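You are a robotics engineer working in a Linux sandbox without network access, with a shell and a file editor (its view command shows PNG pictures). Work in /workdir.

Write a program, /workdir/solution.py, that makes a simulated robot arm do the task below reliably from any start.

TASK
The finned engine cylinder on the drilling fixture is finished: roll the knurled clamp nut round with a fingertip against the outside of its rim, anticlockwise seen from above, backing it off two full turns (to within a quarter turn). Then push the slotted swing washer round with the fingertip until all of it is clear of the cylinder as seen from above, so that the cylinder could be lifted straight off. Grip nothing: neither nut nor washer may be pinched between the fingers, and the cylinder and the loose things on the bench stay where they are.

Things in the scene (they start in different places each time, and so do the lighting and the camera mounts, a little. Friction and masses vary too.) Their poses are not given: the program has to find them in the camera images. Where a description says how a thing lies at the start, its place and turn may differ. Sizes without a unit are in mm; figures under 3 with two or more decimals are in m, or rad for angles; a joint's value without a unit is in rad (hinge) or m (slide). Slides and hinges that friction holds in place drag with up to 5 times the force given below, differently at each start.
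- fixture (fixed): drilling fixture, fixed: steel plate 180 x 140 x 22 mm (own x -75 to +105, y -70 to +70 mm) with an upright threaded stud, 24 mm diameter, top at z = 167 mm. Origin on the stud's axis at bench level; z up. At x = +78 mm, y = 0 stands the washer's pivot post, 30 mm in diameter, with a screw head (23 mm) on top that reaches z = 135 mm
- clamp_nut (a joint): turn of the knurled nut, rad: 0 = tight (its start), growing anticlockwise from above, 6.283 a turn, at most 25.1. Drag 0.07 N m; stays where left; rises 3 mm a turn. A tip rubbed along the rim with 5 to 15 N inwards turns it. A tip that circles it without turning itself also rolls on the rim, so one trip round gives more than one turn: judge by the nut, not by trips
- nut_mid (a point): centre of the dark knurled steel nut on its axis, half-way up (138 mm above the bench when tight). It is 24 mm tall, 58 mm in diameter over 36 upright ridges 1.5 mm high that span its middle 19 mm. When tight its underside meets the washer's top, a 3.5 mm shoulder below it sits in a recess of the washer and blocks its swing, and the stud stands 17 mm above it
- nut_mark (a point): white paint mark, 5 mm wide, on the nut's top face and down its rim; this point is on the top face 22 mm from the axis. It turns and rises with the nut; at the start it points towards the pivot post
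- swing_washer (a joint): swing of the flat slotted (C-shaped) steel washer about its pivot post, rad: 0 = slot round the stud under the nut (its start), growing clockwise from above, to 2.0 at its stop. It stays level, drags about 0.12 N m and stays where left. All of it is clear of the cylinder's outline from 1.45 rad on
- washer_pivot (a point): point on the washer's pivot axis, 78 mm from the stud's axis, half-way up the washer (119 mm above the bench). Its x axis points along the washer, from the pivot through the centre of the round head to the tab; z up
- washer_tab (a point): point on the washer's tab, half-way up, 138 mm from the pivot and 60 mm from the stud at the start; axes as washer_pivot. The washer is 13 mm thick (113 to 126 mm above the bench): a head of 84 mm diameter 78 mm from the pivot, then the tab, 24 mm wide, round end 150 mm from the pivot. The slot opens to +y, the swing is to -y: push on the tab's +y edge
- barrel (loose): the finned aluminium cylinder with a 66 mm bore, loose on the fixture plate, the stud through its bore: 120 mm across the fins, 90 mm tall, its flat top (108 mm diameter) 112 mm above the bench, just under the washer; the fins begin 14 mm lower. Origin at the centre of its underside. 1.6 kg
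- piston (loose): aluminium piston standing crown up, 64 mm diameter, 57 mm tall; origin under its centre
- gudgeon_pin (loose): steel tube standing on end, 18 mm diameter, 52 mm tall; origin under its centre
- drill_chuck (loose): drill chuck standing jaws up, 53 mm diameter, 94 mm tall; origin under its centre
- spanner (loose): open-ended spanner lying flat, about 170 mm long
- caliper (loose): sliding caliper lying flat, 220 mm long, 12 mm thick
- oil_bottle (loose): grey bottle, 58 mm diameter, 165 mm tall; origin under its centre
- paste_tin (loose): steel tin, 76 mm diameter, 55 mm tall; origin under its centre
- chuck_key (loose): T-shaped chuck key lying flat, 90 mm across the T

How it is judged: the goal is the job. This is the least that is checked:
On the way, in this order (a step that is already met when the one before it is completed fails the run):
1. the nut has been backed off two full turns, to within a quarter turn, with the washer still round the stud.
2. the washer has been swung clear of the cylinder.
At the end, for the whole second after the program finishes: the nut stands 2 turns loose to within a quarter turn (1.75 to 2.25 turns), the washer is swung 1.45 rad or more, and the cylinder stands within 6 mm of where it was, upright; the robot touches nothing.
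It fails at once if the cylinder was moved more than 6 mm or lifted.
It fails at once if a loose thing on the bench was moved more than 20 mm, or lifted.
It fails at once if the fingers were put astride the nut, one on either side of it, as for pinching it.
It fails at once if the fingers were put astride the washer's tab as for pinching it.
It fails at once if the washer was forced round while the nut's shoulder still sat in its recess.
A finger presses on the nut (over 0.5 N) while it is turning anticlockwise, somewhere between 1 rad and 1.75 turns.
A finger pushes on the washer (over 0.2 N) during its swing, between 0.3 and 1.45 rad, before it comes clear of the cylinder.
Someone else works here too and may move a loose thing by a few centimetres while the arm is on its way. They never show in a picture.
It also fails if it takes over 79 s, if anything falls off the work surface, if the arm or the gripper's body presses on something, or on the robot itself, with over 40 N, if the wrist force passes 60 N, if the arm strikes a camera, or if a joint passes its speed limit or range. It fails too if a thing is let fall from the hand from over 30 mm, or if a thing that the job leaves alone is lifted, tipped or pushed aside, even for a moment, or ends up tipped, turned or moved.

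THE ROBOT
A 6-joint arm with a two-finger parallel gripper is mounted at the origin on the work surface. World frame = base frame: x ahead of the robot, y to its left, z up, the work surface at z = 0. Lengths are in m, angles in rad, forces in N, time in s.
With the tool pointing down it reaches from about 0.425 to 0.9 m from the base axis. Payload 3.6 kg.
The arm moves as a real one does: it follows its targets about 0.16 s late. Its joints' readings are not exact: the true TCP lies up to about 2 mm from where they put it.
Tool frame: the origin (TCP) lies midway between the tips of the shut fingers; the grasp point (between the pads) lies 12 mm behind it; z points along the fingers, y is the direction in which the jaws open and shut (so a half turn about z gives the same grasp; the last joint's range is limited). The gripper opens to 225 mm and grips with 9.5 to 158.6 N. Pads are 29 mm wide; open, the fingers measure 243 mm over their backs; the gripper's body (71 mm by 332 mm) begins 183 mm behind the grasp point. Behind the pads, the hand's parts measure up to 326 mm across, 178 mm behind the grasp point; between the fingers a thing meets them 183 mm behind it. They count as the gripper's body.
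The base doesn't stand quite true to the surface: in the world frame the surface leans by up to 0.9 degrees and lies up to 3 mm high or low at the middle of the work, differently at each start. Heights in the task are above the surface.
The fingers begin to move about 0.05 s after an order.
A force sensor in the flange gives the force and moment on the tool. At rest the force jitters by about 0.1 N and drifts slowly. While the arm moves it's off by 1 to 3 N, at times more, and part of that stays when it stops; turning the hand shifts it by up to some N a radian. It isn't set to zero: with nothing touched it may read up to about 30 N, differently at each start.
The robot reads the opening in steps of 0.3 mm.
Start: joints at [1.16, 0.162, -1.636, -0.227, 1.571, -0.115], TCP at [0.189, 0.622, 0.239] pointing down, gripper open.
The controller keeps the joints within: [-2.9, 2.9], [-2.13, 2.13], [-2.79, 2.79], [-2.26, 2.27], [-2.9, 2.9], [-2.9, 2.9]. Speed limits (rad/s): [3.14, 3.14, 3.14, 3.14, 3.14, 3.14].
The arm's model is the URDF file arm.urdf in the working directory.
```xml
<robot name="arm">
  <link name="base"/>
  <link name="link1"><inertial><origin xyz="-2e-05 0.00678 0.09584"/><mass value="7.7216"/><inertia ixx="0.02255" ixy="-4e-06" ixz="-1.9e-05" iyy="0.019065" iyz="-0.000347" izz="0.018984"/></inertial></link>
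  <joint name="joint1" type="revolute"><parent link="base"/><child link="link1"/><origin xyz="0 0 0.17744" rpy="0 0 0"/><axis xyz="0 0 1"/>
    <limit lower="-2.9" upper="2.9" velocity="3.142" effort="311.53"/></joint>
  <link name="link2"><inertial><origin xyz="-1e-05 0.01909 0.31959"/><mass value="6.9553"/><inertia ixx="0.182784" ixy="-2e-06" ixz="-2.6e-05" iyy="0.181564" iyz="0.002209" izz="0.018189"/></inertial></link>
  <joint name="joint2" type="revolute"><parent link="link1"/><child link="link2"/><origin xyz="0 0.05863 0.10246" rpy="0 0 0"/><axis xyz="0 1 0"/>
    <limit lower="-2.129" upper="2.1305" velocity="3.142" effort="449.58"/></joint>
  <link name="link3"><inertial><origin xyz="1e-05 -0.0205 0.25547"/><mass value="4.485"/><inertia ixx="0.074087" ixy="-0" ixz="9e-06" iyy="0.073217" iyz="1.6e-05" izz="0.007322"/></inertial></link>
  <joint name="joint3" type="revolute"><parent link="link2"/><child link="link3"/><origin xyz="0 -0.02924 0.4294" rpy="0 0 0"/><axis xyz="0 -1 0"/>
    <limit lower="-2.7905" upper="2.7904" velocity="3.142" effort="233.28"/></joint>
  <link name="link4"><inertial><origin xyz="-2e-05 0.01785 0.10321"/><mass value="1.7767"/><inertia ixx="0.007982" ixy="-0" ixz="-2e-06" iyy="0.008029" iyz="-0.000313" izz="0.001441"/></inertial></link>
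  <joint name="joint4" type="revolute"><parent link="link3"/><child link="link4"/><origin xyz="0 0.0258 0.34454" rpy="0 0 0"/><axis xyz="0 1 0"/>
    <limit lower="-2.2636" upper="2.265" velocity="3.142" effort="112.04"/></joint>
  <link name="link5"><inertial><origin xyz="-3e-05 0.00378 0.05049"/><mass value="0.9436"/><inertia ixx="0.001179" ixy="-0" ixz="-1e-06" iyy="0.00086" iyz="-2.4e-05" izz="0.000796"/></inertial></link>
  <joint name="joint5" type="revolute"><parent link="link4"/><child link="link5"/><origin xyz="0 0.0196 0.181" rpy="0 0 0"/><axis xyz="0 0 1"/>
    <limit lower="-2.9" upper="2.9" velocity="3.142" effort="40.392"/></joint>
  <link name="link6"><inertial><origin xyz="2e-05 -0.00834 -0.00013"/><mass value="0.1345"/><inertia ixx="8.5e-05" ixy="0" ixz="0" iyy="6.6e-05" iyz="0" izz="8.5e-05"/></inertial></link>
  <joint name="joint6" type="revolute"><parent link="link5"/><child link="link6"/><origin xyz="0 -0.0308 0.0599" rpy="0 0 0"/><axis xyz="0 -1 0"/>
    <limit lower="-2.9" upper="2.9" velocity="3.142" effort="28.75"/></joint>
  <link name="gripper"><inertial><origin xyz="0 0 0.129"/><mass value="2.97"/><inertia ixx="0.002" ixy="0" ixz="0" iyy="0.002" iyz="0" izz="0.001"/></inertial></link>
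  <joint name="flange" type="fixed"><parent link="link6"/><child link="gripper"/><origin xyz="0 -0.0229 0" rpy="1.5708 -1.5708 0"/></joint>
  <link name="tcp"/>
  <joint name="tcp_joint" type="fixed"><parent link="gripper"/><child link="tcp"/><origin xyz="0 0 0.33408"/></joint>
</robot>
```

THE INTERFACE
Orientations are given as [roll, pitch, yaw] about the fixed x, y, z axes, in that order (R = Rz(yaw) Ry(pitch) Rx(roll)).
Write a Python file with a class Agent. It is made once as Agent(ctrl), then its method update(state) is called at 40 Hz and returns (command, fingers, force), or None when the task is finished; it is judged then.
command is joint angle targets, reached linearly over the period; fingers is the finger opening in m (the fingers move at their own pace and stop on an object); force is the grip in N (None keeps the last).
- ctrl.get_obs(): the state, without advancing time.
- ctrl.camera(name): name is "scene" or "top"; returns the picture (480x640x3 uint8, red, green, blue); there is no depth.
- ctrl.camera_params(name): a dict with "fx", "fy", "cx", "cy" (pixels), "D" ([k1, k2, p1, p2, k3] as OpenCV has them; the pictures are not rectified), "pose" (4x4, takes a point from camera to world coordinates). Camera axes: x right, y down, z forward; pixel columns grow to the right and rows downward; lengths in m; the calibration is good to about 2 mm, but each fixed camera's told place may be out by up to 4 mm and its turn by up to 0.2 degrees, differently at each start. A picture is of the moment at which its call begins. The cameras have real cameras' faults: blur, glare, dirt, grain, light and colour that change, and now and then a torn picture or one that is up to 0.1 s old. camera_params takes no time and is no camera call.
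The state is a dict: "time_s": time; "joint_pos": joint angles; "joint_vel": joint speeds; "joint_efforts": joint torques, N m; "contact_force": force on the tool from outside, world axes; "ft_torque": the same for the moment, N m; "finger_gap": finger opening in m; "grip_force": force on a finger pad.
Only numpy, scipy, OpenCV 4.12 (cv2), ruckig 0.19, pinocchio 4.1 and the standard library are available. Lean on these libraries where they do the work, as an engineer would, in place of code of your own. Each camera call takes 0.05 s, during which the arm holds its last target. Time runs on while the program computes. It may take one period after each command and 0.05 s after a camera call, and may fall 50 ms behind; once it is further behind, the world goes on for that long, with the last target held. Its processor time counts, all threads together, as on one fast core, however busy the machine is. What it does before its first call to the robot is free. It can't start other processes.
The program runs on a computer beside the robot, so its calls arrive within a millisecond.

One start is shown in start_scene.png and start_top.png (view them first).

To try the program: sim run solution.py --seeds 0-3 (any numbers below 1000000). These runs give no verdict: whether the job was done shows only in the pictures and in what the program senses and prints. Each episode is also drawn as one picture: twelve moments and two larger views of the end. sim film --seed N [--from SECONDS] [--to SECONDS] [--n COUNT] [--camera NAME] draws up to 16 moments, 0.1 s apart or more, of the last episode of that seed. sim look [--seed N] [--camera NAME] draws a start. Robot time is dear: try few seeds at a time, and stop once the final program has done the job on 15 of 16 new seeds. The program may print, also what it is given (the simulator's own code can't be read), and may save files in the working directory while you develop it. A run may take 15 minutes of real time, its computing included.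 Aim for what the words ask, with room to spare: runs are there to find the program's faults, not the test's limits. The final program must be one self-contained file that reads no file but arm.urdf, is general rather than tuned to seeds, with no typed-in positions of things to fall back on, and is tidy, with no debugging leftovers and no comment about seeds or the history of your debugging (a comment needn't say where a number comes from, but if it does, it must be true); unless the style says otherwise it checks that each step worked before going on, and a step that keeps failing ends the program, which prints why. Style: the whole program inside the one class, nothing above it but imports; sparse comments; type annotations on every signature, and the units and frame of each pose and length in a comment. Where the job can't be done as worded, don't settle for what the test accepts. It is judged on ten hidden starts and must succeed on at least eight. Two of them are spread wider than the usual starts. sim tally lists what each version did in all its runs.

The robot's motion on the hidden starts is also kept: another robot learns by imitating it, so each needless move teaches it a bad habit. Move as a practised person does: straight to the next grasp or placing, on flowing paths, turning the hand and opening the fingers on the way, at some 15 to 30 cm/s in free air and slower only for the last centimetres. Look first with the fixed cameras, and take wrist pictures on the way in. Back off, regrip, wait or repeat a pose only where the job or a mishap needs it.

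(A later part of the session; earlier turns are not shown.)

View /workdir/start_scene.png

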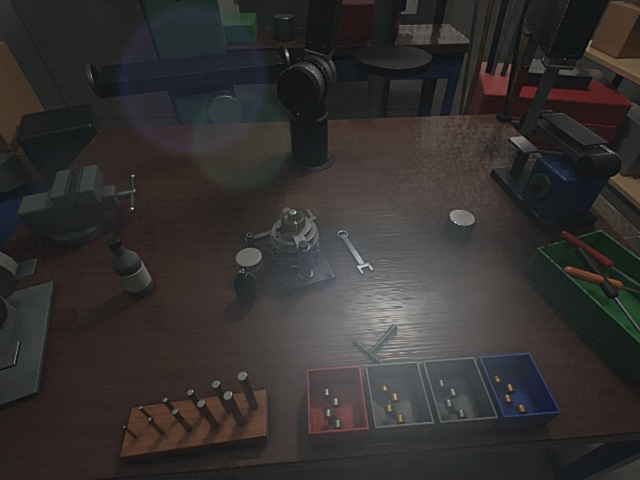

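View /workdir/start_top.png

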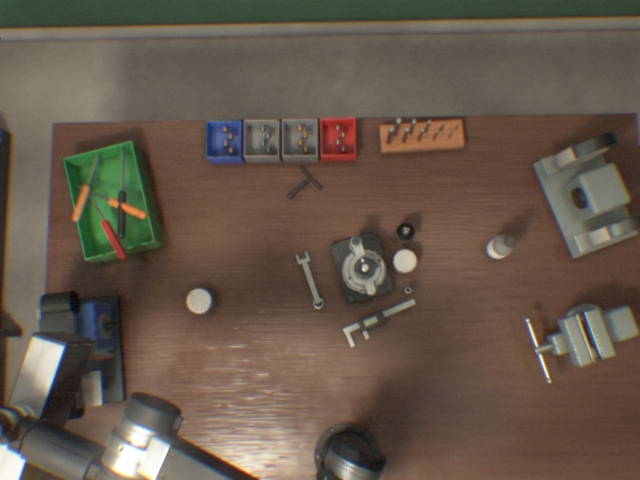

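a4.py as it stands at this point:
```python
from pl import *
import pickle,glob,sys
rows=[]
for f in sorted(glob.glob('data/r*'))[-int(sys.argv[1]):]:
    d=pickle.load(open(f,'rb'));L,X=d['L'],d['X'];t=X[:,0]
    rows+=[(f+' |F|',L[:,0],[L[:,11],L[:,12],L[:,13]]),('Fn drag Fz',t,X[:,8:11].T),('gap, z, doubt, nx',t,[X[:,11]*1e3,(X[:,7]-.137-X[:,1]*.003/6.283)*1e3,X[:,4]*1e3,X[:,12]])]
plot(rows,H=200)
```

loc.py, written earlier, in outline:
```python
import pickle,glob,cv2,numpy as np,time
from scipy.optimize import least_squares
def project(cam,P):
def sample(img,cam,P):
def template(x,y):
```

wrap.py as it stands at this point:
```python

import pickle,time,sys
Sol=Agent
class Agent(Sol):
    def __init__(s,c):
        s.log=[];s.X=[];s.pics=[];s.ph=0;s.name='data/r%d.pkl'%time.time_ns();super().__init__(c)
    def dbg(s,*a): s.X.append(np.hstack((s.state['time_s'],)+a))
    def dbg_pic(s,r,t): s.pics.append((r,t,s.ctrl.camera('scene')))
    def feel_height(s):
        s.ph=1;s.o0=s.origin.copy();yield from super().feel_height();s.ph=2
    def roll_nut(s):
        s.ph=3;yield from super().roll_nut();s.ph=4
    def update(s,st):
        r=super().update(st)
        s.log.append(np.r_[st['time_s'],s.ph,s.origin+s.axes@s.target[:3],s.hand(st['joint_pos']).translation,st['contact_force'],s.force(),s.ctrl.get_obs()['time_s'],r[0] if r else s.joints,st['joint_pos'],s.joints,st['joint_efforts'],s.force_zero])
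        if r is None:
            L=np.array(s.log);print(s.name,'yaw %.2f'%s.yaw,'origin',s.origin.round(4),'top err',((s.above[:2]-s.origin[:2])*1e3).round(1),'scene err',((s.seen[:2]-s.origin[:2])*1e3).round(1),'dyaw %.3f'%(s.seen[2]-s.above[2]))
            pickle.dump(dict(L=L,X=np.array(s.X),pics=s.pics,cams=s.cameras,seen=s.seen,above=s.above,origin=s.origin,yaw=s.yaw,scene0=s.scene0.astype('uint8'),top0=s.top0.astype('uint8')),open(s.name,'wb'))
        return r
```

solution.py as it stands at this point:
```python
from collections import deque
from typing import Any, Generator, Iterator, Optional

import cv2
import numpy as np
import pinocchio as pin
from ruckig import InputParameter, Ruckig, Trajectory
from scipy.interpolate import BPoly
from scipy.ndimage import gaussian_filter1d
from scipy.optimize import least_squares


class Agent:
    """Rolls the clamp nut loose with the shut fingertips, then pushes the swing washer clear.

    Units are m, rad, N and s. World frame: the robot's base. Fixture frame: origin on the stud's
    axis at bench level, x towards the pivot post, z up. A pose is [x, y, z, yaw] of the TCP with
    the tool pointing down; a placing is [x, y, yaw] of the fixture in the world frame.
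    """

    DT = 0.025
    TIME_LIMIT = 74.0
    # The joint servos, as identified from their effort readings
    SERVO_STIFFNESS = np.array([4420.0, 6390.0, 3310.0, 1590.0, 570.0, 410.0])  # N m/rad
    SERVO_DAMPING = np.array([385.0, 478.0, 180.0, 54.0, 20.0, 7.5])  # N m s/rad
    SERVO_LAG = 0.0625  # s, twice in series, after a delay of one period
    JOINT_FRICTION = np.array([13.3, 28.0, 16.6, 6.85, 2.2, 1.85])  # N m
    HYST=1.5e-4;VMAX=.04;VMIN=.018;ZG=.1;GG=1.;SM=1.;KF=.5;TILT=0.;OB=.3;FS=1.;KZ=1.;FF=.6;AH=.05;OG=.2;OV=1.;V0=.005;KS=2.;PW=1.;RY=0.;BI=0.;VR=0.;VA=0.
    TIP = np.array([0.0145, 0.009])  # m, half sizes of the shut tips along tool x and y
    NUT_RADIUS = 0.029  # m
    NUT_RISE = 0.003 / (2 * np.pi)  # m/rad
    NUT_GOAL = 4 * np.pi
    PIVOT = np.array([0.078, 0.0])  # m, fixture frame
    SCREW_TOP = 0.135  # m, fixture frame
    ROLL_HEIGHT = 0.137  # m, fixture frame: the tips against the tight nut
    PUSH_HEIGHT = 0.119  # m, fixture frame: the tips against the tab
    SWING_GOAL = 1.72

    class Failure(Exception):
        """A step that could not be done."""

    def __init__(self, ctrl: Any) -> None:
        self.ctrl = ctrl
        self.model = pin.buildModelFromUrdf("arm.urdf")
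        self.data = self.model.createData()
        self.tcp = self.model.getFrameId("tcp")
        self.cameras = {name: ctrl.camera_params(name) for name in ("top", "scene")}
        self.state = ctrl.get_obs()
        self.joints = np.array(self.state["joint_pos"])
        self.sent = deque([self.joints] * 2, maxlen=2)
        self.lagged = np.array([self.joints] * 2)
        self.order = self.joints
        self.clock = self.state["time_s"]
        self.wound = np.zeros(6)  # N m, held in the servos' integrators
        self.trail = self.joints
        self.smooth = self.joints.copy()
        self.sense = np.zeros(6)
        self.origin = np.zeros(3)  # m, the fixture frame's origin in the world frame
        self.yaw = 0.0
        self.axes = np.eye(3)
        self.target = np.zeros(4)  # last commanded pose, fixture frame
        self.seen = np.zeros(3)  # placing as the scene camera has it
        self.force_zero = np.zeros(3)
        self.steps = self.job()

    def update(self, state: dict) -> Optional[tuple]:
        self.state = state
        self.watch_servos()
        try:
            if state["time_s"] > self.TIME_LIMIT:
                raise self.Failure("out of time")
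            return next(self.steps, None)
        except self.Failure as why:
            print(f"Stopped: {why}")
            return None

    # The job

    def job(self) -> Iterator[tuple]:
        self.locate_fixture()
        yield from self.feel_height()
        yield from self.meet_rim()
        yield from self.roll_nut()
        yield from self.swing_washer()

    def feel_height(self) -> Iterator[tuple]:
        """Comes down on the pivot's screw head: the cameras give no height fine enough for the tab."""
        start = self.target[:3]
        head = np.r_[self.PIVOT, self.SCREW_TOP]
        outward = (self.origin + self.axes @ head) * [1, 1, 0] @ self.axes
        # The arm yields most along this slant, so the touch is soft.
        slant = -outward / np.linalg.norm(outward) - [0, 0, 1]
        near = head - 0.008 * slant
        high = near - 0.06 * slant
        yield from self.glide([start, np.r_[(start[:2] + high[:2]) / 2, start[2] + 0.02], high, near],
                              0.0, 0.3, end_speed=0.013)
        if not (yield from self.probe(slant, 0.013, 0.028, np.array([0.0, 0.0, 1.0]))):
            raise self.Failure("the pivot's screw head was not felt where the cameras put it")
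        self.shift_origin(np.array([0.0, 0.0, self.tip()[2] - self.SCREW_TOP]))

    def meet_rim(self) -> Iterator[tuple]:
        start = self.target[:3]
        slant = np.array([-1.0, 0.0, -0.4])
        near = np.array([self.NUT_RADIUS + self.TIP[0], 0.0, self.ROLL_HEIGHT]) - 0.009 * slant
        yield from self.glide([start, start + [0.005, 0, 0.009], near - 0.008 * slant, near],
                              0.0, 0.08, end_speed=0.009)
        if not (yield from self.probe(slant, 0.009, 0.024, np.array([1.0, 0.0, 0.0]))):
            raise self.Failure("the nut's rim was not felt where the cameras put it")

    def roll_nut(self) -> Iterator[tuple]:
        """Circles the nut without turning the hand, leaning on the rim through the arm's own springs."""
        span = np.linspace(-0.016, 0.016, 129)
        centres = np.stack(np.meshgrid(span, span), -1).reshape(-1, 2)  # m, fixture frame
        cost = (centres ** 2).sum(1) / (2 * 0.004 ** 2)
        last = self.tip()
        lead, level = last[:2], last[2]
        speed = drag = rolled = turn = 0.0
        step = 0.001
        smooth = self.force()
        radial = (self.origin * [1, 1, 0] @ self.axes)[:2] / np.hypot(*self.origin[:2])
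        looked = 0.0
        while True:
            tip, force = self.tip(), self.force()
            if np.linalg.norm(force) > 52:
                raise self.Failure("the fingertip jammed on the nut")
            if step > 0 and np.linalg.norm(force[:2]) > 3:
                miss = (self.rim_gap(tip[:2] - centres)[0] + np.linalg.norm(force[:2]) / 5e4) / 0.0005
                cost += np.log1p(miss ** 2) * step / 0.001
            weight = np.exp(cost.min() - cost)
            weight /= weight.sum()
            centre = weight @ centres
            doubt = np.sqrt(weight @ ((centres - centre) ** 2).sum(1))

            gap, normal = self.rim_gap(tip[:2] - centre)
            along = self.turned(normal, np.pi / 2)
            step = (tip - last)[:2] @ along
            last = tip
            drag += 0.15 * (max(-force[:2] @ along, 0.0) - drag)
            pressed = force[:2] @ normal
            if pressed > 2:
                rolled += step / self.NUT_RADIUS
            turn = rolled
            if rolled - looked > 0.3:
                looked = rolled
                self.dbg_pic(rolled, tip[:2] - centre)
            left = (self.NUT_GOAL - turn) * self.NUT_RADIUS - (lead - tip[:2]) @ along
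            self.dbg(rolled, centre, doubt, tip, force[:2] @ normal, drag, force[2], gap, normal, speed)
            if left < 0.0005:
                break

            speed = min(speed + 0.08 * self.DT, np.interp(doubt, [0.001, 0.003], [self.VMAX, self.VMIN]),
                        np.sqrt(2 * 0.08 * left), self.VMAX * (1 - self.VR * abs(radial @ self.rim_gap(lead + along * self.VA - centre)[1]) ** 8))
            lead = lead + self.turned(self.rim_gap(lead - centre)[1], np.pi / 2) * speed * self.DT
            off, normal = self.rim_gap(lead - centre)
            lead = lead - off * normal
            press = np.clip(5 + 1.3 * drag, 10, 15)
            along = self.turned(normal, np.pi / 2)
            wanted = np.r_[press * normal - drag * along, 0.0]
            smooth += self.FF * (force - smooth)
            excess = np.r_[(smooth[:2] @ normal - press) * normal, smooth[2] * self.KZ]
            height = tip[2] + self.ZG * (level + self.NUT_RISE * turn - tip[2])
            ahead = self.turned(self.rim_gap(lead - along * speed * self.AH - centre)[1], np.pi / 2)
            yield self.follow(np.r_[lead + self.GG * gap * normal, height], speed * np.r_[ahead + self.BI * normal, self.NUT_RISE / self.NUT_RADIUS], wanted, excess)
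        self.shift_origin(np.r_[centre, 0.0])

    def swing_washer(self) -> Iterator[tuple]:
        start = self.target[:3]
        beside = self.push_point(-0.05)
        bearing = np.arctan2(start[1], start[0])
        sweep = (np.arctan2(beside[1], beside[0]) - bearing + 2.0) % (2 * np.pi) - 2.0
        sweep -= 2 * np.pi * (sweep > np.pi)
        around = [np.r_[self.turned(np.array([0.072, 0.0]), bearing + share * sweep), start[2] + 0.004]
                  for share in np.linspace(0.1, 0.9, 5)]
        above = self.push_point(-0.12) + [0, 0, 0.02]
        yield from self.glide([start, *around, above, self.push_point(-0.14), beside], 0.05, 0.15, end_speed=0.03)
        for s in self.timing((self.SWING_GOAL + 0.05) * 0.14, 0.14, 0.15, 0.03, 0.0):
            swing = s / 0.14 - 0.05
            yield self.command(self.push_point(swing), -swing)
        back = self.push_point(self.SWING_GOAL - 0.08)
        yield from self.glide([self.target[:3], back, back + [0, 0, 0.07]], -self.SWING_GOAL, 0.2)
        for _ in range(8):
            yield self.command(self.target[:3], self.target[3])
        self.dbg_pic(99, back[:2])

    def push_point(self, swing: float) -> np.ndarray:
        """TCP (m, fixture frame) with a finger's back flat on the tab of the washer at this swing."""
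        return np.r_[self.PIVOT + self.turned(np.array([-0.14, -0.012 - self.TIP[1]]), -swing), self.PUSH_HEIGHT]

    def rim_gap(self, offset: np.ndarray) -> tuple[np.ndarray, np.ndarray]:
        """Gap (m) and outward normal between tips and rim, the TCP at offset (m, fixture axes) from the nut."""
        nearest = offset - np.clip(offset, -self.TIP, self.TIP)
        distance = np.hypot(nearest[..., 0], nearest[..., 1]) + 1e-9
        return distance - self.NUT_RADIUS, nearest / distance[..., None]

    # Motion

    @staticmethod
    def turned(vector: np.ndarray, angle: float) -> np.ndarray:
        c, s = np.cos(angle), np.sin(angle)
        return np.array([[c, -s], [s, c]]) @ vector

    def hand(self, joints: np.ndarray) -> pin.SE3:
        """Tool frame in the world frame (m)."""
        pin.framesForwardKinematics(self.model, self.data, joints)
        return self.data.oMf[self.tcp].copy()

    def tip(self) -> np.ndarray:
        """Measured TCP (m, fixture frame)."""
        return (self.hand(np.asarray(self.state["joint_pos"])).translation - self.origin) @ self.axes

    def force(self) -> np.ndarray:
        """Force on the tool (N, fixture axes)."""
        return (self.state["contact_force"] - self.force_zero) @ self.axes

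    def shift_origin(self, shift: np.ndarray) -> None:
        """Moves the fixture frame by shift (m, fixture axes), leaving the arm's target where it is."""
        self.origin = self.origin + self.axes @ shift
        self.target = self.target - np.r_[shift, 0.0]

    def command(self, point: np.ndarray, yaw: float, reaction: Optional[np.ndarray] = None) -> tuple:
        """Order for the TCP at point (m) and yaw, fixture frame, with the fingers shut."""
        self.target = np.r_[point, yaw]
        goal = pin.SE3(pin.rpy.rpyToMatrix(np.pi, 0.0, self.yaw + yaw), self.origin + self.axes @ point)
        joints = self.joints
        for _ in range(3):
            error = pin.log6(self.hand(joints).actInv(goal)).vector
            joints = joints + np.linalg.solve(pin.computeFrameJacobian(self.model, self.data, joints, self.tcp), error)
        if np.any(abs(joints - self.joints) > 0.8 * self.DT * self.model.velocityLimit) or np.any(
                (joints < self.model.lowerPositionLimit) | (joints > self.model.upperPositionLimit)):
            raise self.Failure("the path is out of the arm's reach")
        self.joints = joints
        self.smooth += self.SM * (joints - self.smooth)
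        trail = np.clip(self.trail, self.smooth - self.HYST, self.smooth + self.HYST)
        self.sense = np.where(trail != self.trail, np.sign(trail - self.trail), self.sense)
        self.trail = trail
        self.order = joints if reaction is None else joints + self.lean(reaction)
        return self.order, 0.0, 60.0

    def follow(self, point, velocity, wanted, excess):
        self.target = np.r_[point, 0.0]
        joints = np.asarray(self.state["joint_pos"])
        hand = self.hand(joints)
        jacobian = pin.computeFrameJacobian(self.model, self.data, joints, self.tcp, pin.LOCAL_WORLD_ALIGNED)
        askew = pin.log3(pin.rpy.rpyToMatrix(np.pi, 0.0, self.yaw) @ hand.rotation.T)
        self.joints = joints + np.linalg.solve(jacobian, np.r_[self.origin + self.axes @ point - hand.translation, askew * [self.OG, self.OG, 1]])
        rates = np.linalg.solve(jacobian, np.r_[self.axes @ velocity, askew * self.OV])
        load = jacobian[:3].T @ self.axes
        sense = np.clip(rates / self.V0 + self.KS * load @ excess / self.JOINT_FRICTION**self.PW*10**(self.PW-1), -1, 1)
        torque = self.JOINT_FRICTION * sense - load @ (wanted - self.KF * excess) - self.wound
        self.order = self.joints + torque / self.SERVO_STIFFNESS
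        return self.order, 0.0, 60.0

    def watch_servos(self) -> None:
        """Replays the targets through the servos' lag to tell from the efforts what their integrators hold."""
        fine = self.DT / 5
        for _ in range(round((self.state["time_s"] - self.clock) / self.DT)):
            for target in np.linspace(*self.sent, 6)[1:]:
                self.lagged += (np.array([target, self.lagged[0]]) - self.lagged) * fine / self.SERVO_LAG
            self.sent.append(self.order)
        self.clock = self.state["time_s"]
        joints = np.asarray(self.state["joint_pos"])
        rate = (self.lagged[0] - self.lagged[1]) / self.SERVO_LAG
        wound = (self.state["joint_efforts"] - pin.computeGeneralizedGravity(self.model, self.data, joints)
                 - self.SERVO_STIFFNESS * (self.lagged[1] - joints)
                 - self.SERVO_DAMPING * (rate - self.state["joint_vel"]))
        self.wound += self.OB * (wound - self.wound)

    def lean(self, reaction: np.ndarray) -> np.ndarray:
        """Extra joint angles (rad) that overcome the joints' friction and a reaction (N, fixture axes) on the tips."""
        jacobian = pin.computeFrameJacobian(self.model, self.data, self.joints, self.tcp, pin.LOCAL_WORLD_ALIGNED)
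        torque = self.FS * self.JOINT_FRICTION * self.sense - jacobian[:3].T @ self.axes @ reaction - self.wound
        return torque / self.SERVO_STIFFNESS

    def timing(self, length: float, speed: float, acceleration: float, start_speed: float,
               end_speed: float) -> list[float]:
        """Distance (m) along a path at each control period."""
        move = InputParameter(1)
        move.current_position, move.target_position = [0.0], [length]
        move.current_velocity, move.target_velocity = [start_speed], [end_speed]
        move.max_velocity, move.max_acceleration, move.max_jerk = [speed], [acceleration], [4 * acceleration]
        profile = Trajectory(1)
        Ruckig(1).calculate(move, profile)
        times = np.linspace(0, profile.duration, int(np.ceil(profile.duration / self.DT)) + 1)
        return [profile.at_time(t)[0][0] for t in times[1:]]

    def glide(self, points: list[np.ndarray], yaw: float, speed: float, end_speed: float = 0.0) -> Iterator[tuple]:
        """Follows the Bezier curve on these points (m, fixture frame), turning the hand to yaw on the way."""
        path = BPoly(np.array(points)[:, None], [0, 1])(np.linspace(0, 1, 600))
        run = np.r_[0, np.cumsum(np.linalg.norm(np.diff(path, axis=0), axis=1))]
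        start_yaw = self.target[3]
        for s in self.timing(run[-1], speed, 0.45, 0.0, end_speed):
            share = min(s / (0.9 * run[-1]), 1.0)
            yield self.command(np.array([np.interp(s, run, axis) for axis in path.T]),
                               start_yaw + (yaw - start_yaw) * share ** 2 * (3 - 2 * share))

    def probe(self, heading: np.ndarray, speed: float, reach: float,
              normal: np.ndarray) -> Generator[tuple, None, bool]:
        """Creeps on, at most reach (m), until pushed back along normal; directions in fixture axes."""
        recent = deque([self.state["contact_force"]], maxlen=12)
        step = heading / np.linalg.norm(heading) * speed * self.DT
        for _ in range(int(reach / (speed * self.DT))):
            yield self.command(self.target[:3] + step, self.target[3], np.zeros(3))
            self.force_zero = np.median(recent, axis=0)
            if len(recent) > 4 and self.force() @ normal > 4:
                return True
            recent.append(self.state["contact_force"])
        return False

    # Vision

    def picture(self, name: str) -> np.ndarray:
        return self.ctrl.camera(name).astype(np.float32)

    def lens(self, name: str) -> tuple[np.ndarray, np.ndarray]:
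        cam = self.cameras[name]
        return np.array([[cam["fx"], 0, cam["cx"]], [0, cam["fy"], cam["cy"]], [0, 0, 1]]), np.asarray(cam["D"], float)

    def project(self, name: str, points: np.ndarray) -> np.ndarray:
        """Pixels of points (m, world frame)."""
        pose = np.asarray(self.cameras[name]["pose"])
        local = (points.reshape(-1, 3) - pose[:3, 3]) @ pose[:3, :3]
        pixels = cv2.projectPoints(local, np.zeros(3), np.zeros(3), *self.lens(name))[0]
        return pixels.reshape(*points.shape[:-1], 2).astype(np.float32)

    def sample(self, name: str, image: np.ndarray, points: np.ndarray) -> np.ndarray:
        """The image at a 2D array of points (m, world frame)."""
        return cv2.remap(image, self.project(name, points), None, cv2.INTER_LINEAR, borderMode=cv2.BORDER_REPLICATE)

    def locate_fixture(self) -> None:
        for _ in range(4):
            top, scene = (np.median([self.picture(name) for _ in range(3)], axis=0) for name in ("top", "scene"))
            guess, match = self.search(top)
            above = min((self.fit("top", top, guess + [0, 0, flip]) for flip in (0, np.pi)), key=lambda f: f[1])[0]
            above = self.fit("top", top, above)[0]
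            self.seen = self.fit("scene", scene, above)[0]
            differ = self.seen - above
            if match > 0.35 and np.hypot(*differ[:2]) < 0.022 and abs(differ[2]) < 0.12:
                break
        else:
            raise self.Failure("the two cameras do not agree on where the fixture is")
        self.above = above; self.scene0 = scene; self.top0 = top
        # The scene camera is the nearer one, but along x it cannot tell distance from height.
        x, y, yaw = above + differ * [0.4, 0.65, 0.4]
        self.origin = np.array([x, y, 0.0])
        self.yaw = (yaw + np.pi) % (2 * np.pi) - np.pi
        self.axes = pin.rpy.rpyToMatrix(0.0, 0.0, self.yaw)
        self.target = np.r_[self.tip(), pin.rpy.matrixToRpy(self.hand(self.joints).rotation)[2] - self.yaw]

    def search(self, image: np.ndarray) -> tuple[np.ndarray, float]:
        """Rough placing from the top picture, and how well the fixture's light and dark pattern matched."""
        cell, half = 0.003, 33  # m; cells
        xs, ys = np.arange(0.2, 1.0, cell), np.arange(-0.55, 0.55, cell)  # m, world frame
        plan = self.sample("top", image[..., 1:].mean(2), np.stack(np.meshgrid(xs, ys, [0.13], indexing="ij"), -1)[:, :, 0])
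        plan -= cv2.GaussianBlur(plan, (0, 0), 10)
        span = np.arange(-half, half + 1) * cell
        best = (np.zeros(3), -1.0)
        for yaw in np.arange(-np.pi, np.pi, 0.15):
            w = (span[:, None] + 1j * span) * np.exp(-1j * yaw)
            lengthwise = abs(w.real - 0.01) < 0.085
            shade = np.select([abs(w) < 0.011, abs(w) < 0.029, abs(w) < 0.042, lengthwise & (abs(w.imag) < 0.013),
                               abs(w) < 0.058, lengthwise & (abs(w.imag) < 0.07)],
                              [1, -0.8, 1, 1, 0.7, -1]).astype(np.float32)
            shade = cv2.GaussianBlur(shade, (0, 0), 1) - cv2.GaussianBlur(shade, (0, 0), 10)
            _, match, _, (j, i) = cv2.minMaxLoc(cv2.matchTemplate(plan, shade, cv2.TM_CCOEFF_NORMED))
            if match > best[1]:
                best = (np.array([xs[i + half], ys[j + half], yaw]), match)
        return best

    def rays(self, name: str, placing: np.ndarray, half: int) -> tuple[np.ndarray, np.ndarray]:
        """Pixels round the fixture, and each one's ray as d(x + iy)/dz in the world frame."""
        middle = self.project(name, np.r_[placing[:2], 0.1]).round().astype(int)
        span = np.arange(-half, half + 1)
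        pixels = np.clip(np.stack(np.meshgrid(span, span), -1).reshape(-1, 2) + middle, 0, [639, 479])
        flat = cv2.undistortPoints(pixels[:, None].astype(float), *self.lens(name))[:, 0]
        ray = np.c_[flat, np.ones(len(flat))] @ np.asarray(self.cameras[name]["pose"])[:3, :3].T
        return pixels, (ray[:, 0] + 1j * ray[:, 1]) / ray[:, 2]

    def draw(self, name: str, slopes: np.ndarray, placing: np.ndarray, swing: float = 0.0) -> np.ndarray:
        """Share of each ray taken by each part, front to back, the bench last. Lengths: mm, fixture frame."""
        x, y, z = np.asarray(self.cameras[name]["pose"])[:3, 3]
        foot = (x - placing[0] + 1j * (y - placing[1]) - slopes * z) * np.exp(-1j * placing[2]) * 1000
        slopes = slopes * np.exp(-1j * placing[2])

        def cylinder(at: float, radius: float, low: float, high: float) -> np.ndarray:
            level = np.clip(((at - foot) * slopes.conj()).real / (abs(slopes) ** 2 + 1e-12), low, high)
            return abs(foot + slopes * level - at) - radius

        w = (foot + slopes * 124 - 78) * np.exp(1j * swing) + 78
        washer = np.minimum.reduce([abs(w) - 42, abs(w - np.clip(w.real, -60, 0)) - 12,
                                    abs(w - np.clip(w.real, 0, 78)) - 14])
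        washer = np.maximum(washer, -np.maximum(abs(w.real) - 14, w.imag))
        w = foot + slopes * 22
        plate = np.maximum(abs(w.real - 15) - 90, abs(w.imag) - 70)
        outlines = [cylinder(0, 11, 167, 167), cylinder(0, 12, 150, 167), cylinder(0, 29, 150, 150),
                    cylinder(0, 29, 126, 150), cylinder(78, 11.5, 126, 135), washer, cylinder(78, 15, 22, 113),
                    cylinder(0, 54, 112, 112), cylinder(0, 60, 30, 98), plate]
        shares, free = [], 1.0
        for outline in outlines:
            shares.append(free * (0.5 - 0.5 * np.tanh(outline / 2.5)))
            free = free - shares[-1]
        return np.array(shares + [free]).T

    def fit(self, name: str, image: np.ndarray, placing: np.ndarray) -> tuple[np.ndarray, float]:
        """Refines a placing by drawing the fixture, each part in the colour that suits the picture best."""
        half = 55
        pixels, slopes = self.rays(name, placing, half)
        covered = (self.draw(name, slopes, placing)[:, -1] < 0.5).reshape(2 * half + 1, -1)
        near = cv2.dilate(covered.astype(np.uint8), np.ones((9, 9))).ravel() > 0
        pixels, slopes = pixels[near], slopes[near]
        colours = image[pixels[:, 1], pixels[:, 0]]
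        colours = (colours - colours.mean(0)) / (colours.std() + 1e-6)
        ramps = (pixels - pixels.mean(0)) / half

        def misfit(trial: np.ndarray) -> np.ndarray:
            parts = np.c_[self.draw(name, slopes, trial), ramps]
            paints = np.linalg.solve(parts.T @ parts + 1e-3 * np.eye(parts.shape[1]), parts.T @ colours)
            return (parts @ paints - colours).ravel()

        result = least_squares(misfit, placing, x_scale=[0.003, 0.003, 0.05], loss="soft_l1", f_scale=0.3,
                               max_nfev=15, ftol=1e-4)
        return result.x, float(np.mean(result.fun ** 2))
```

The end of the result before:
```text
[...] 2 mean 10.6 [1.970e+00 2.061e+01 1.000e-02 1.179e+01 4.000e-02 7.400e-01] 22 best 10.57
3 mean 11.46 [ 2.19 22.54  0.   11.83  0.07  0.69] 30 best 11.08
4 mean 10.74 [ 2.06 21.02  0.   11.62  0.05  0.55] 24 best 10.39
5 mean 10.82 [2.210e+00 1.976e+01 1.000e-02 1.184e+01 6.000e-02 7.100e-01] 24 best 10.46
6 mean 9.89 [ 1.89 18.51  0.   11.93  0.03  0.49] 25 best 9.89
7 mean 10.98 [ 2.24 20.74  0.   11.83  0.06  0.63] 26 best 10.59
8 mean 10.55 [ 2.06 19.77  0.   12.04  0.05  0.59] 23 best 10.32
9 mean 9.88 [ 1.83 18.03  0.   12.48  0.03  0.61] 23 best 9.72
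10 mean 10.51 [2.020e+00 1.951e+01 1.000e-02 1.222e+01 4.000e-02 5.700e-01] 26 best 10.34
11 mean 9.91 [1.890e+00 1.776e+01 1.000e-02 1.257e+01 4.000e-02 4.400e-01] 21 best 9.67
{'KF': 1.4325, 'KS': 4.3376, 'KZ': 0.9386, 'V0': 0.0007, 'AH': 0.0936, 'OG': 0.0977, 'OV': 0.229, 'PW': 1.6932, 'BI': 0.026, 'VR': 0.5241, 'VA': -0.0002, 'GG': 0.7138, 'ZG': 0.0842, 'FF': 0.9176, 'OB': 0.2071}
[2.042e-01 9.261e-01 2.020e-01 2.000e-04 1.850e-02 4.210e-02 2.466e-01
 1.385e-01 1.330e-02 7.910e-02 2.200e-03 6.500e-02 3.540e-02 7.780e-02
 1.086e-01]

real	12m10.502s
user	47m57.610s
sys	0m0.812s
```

```bash
cd /workdir; python3 - <<'E'
import re
s=open('solution.py').read()
s=re.sub(r"    HYST=.*\n","    HYST=1.5e-4;VMAX=.04;VMIN=.018;ZG=.085;GG=.75;SM=1.;KF=1.3;OB=.2;FS=1.;KZ=.9;FF=.9;AH=.09;OG=.1;OV=.25;V0=.001;KS=4.;PW=1.7;RY=0.;BI=.03;VR=.5;VA=0.\n",s)
s=s.replace("joints if reaction is None else joints + self.lean(reaction)","joints + self.lean(np.zeros(3))").replace("np.linalg.norm(force) > 52","np.linalg.norm(force) > 42")
open('solution.py','w').write(s)
s=open('wrap.py').read().replace("s.ctrl.get_obs()['time_s']","st['time_s']");open('wrap.py','w').write(s)
E
cat solution.py wrap.py > dbg.py; sim run dbg.py --seeds 3-5; python3 a4.py 3
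```

View /workdir/z.png

```text
seed 3: ran (28.26 s, 0.21 s of it while the program computed)
  peaks (forces smoothed over 0.04 s; joint_speed as a share of its limit): {'wrist_N': 15.14, 'joint_speed': 0.4}
  printed:
    data/r1799225445247148512.pkl yaw 0.06 origin [ 0.57   -0.0969 -0.0014] top err [ 1.2 -0.6] scene err [1.8 2.4] dyaw -0.032
seed 4: ran (27.18 s, 0.18 s of it while the program computed)
  peaks (forces smoothed over 0.04 s; joint_speed as a share of its limit): {'wrist_N': 13.57, 'joint_speed': 0.39}
  printed:
    data/r1799225445247566842.pkl yaw -0.33 origin [ 0.547  -0.0515  0.0023] top err [-4.3 -0.5] scene err [-8.   0.4] dyaw 0.007
seed 5: ran (27.13 s, 0.21 s of it while the program computed)
  peaks (forces smoothed over 0.04 s; joint_speed as a share of its limit): {'wrist_N': 16.32, 'joint_speed': 0.38}
  printed:
    data/r1799225445248563302.pkl yaw -0.18 origin [5.027e-01 1.166e-01 1.000e-04] top err [-0.8  3.5] scene err [0.6 0.5] dyaw 0.015
seed 3 drawn, picture: /workdir/pics/film_29_3.png
seed 4 drawn, picture: /workdir/pics/film_29_4.png
seed 5 drawn, picture: /workdir/pics/film_29_5.png
3 run
```

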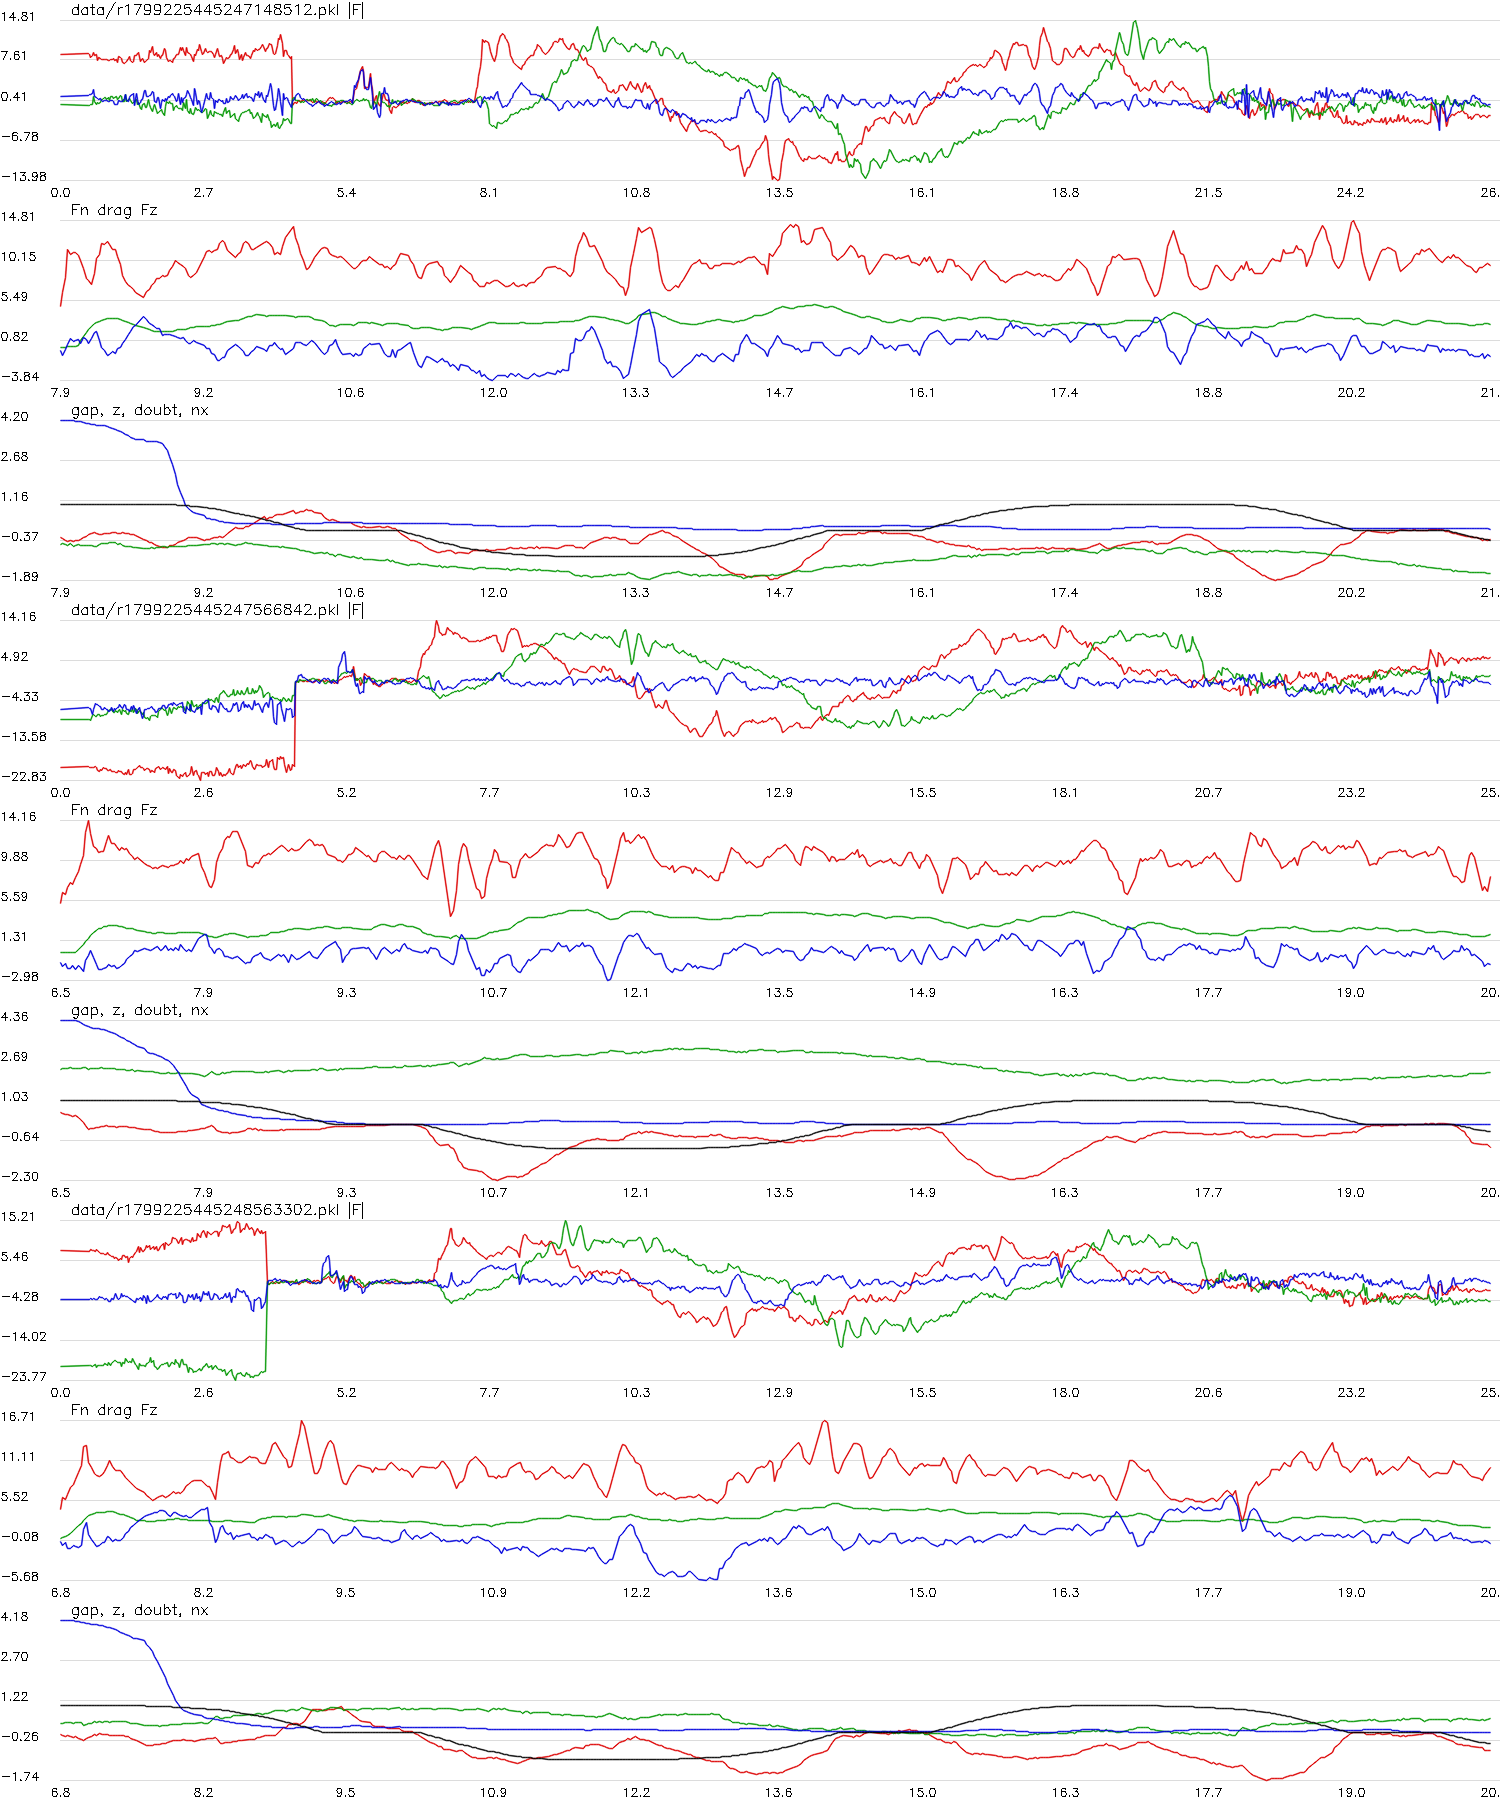

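```bash
cd /workdir; cat > m1.py <<'E'
import pickle,glob,sys,cv2,numpy as np
from loc import project,sample
out=[]
for f in sorted(glob.glob('data/r*'))[-int(sys.argv[1]):]:
    d=pickle.load(open(f,'rb'));cam=d['cams']['scene'];c=d['seen']
    u,v=project(cam,np.r_[c[:2],.145]).astype(int)
    P=[(0,0,d['scene0'])]+[p for p in d['pics'] if abs((p[0]+3.14)%6.283-3.14)<.9 and p[0]>2 or p[0]==99]
    I=[cv2.putText(cv2.resize(p[2][v-20:v+20,u-20:u+20,::-1],None,fx=4,fy=4,interpolation=cv2.INTER_CUBIC),'%.2f'%(p[0]/6.283),(0,15),0,.5,(0,255,255)) for p in P]
    I=(I+[I[0]*0]*11)[:11];out.append(np.hstack(I))
cv2.imwrite('y.png',np.vstack(out))
E
python3 m1.py 3
```

View /workdir/y.png

View /workdir/pics/film_29_4.png

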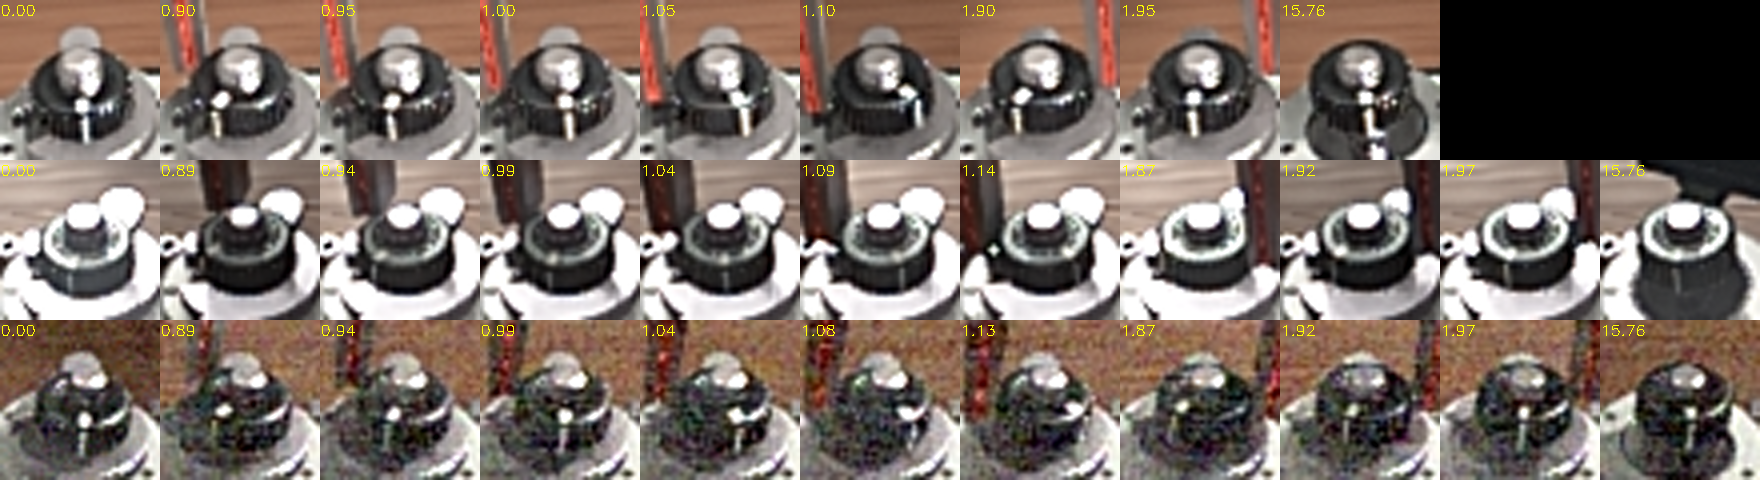

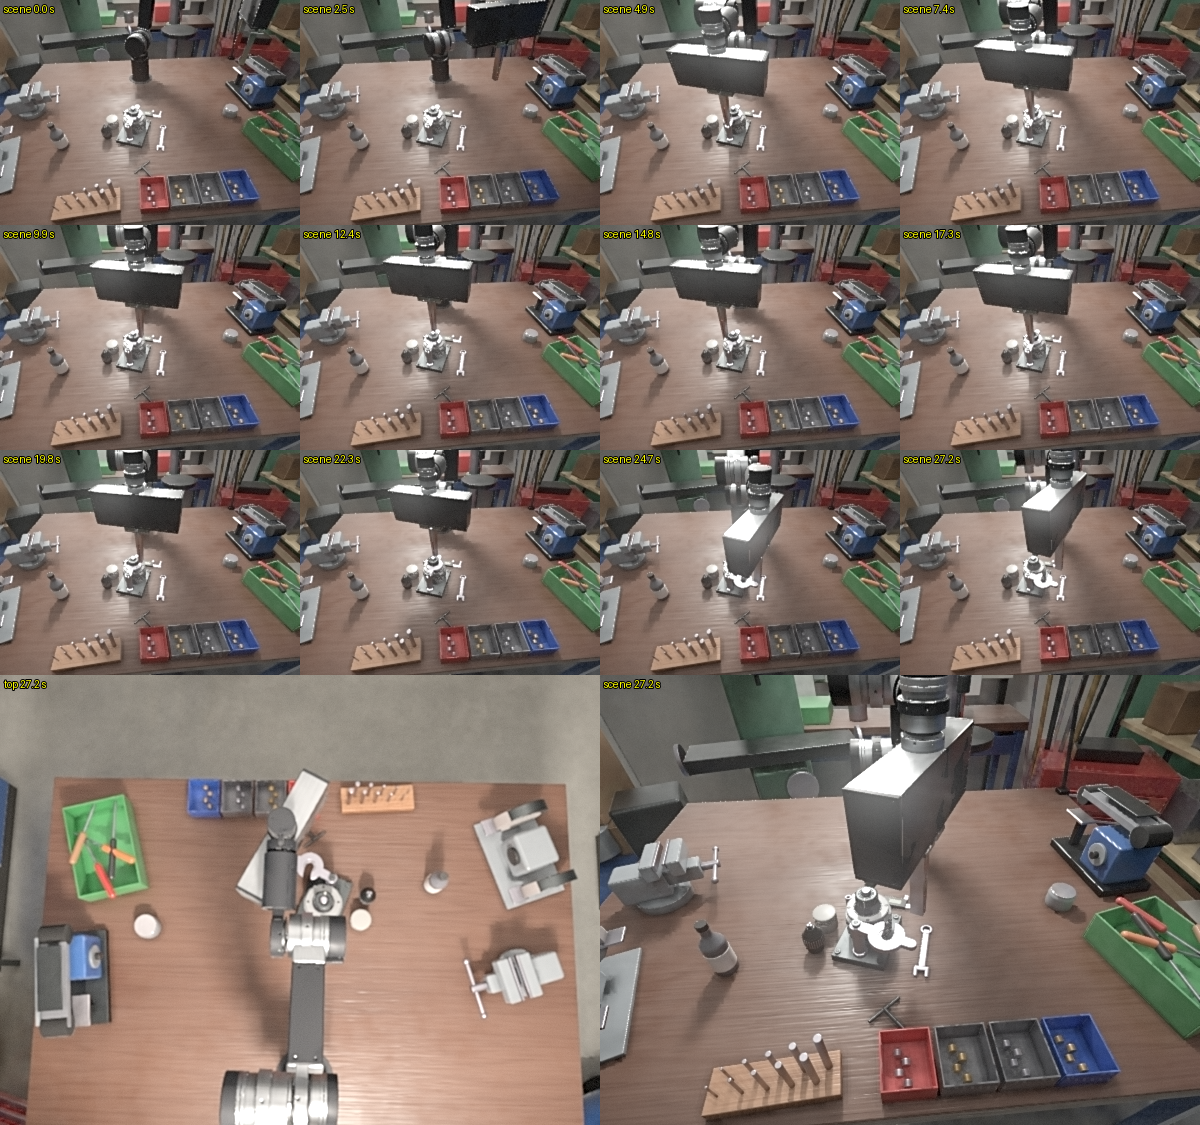

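```bash
cd /workdir; cat > m2.py <<'E'
import pickle,glob,sys,cv2,numpy as np
from loc import project,sample
from scipy.ndimage import gaussian_filter1d as gf
A=np.arange(-1.6,1.6,.04)
def prof(img,cam,c,turn):
    g=img.astype('float32').mean(2);view=np.arctan2(*(cam['pose'][1::-1,3]-c[1::-1]));a=A+view;up=turn*.003/6.283;out=[]
    for r,z in((np.full(8,.0285),np.linspace(.131,.145,8)),(np.linspace(.019,.025,4),np.full(4,.15))):
        P=np.dstack([c[0]+r[:,None]*np.cos(a),c[1]+r[:,None]*np.sin(a),z[:,None]+up+0*a])
        p=gf(sample(g,cam,P).mean(0),1);k=5 if len(r)==8 else 7
        out.append((p-np.maximum(np.roll(p,k),np.roll(p,-k)),p))
    return out,view
cols=[]
for f in sorted(glob.glob('data/r*'))[-int(sys.argv[1]):]:
    d=pickle.load(open(f,'rb'));cam=d['cams']['scene'];c=d['seen'];rows=[]
    if len(d['pics'])<30:continue
    for r,t,im in [(0,0,d['scene0'])]+d['pics'][:42]:
        if r==99:r=12.566
        o,view=prof(im,cam,c,r);row=np.hstack([np.clip(o[0][0]*8,0,255),[255],np.clip(o[1][0]*4,0,255),[255]]);row=np.dstack([row]*3)
        x=int(((r+c[2]-view+3.14)%6.283-3.14+1.6)/.04);row=np.repeat(row,4,0)
        if 0<=x<80:row[0,x]=row[0,x+81]=(0,0,255)
        rows.append(row)
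    rows+=[rows[0]*0]*(44-len(rows));cols.append(np.vstack(rows))
cols+=[cols[0]*0]*(-len(cols)%4)
cv2.imwrite('y.png',cv2.resize(np.vstack([np.hstack(cols[i:i+4]) for i in range(0,len(cols),4)]).astype('uint8'),None,fx=2.5,fy=3,interpolation=cv2.INTER_NEAREST))
E
python3 m2.py 10
```

View /workdir/y.png

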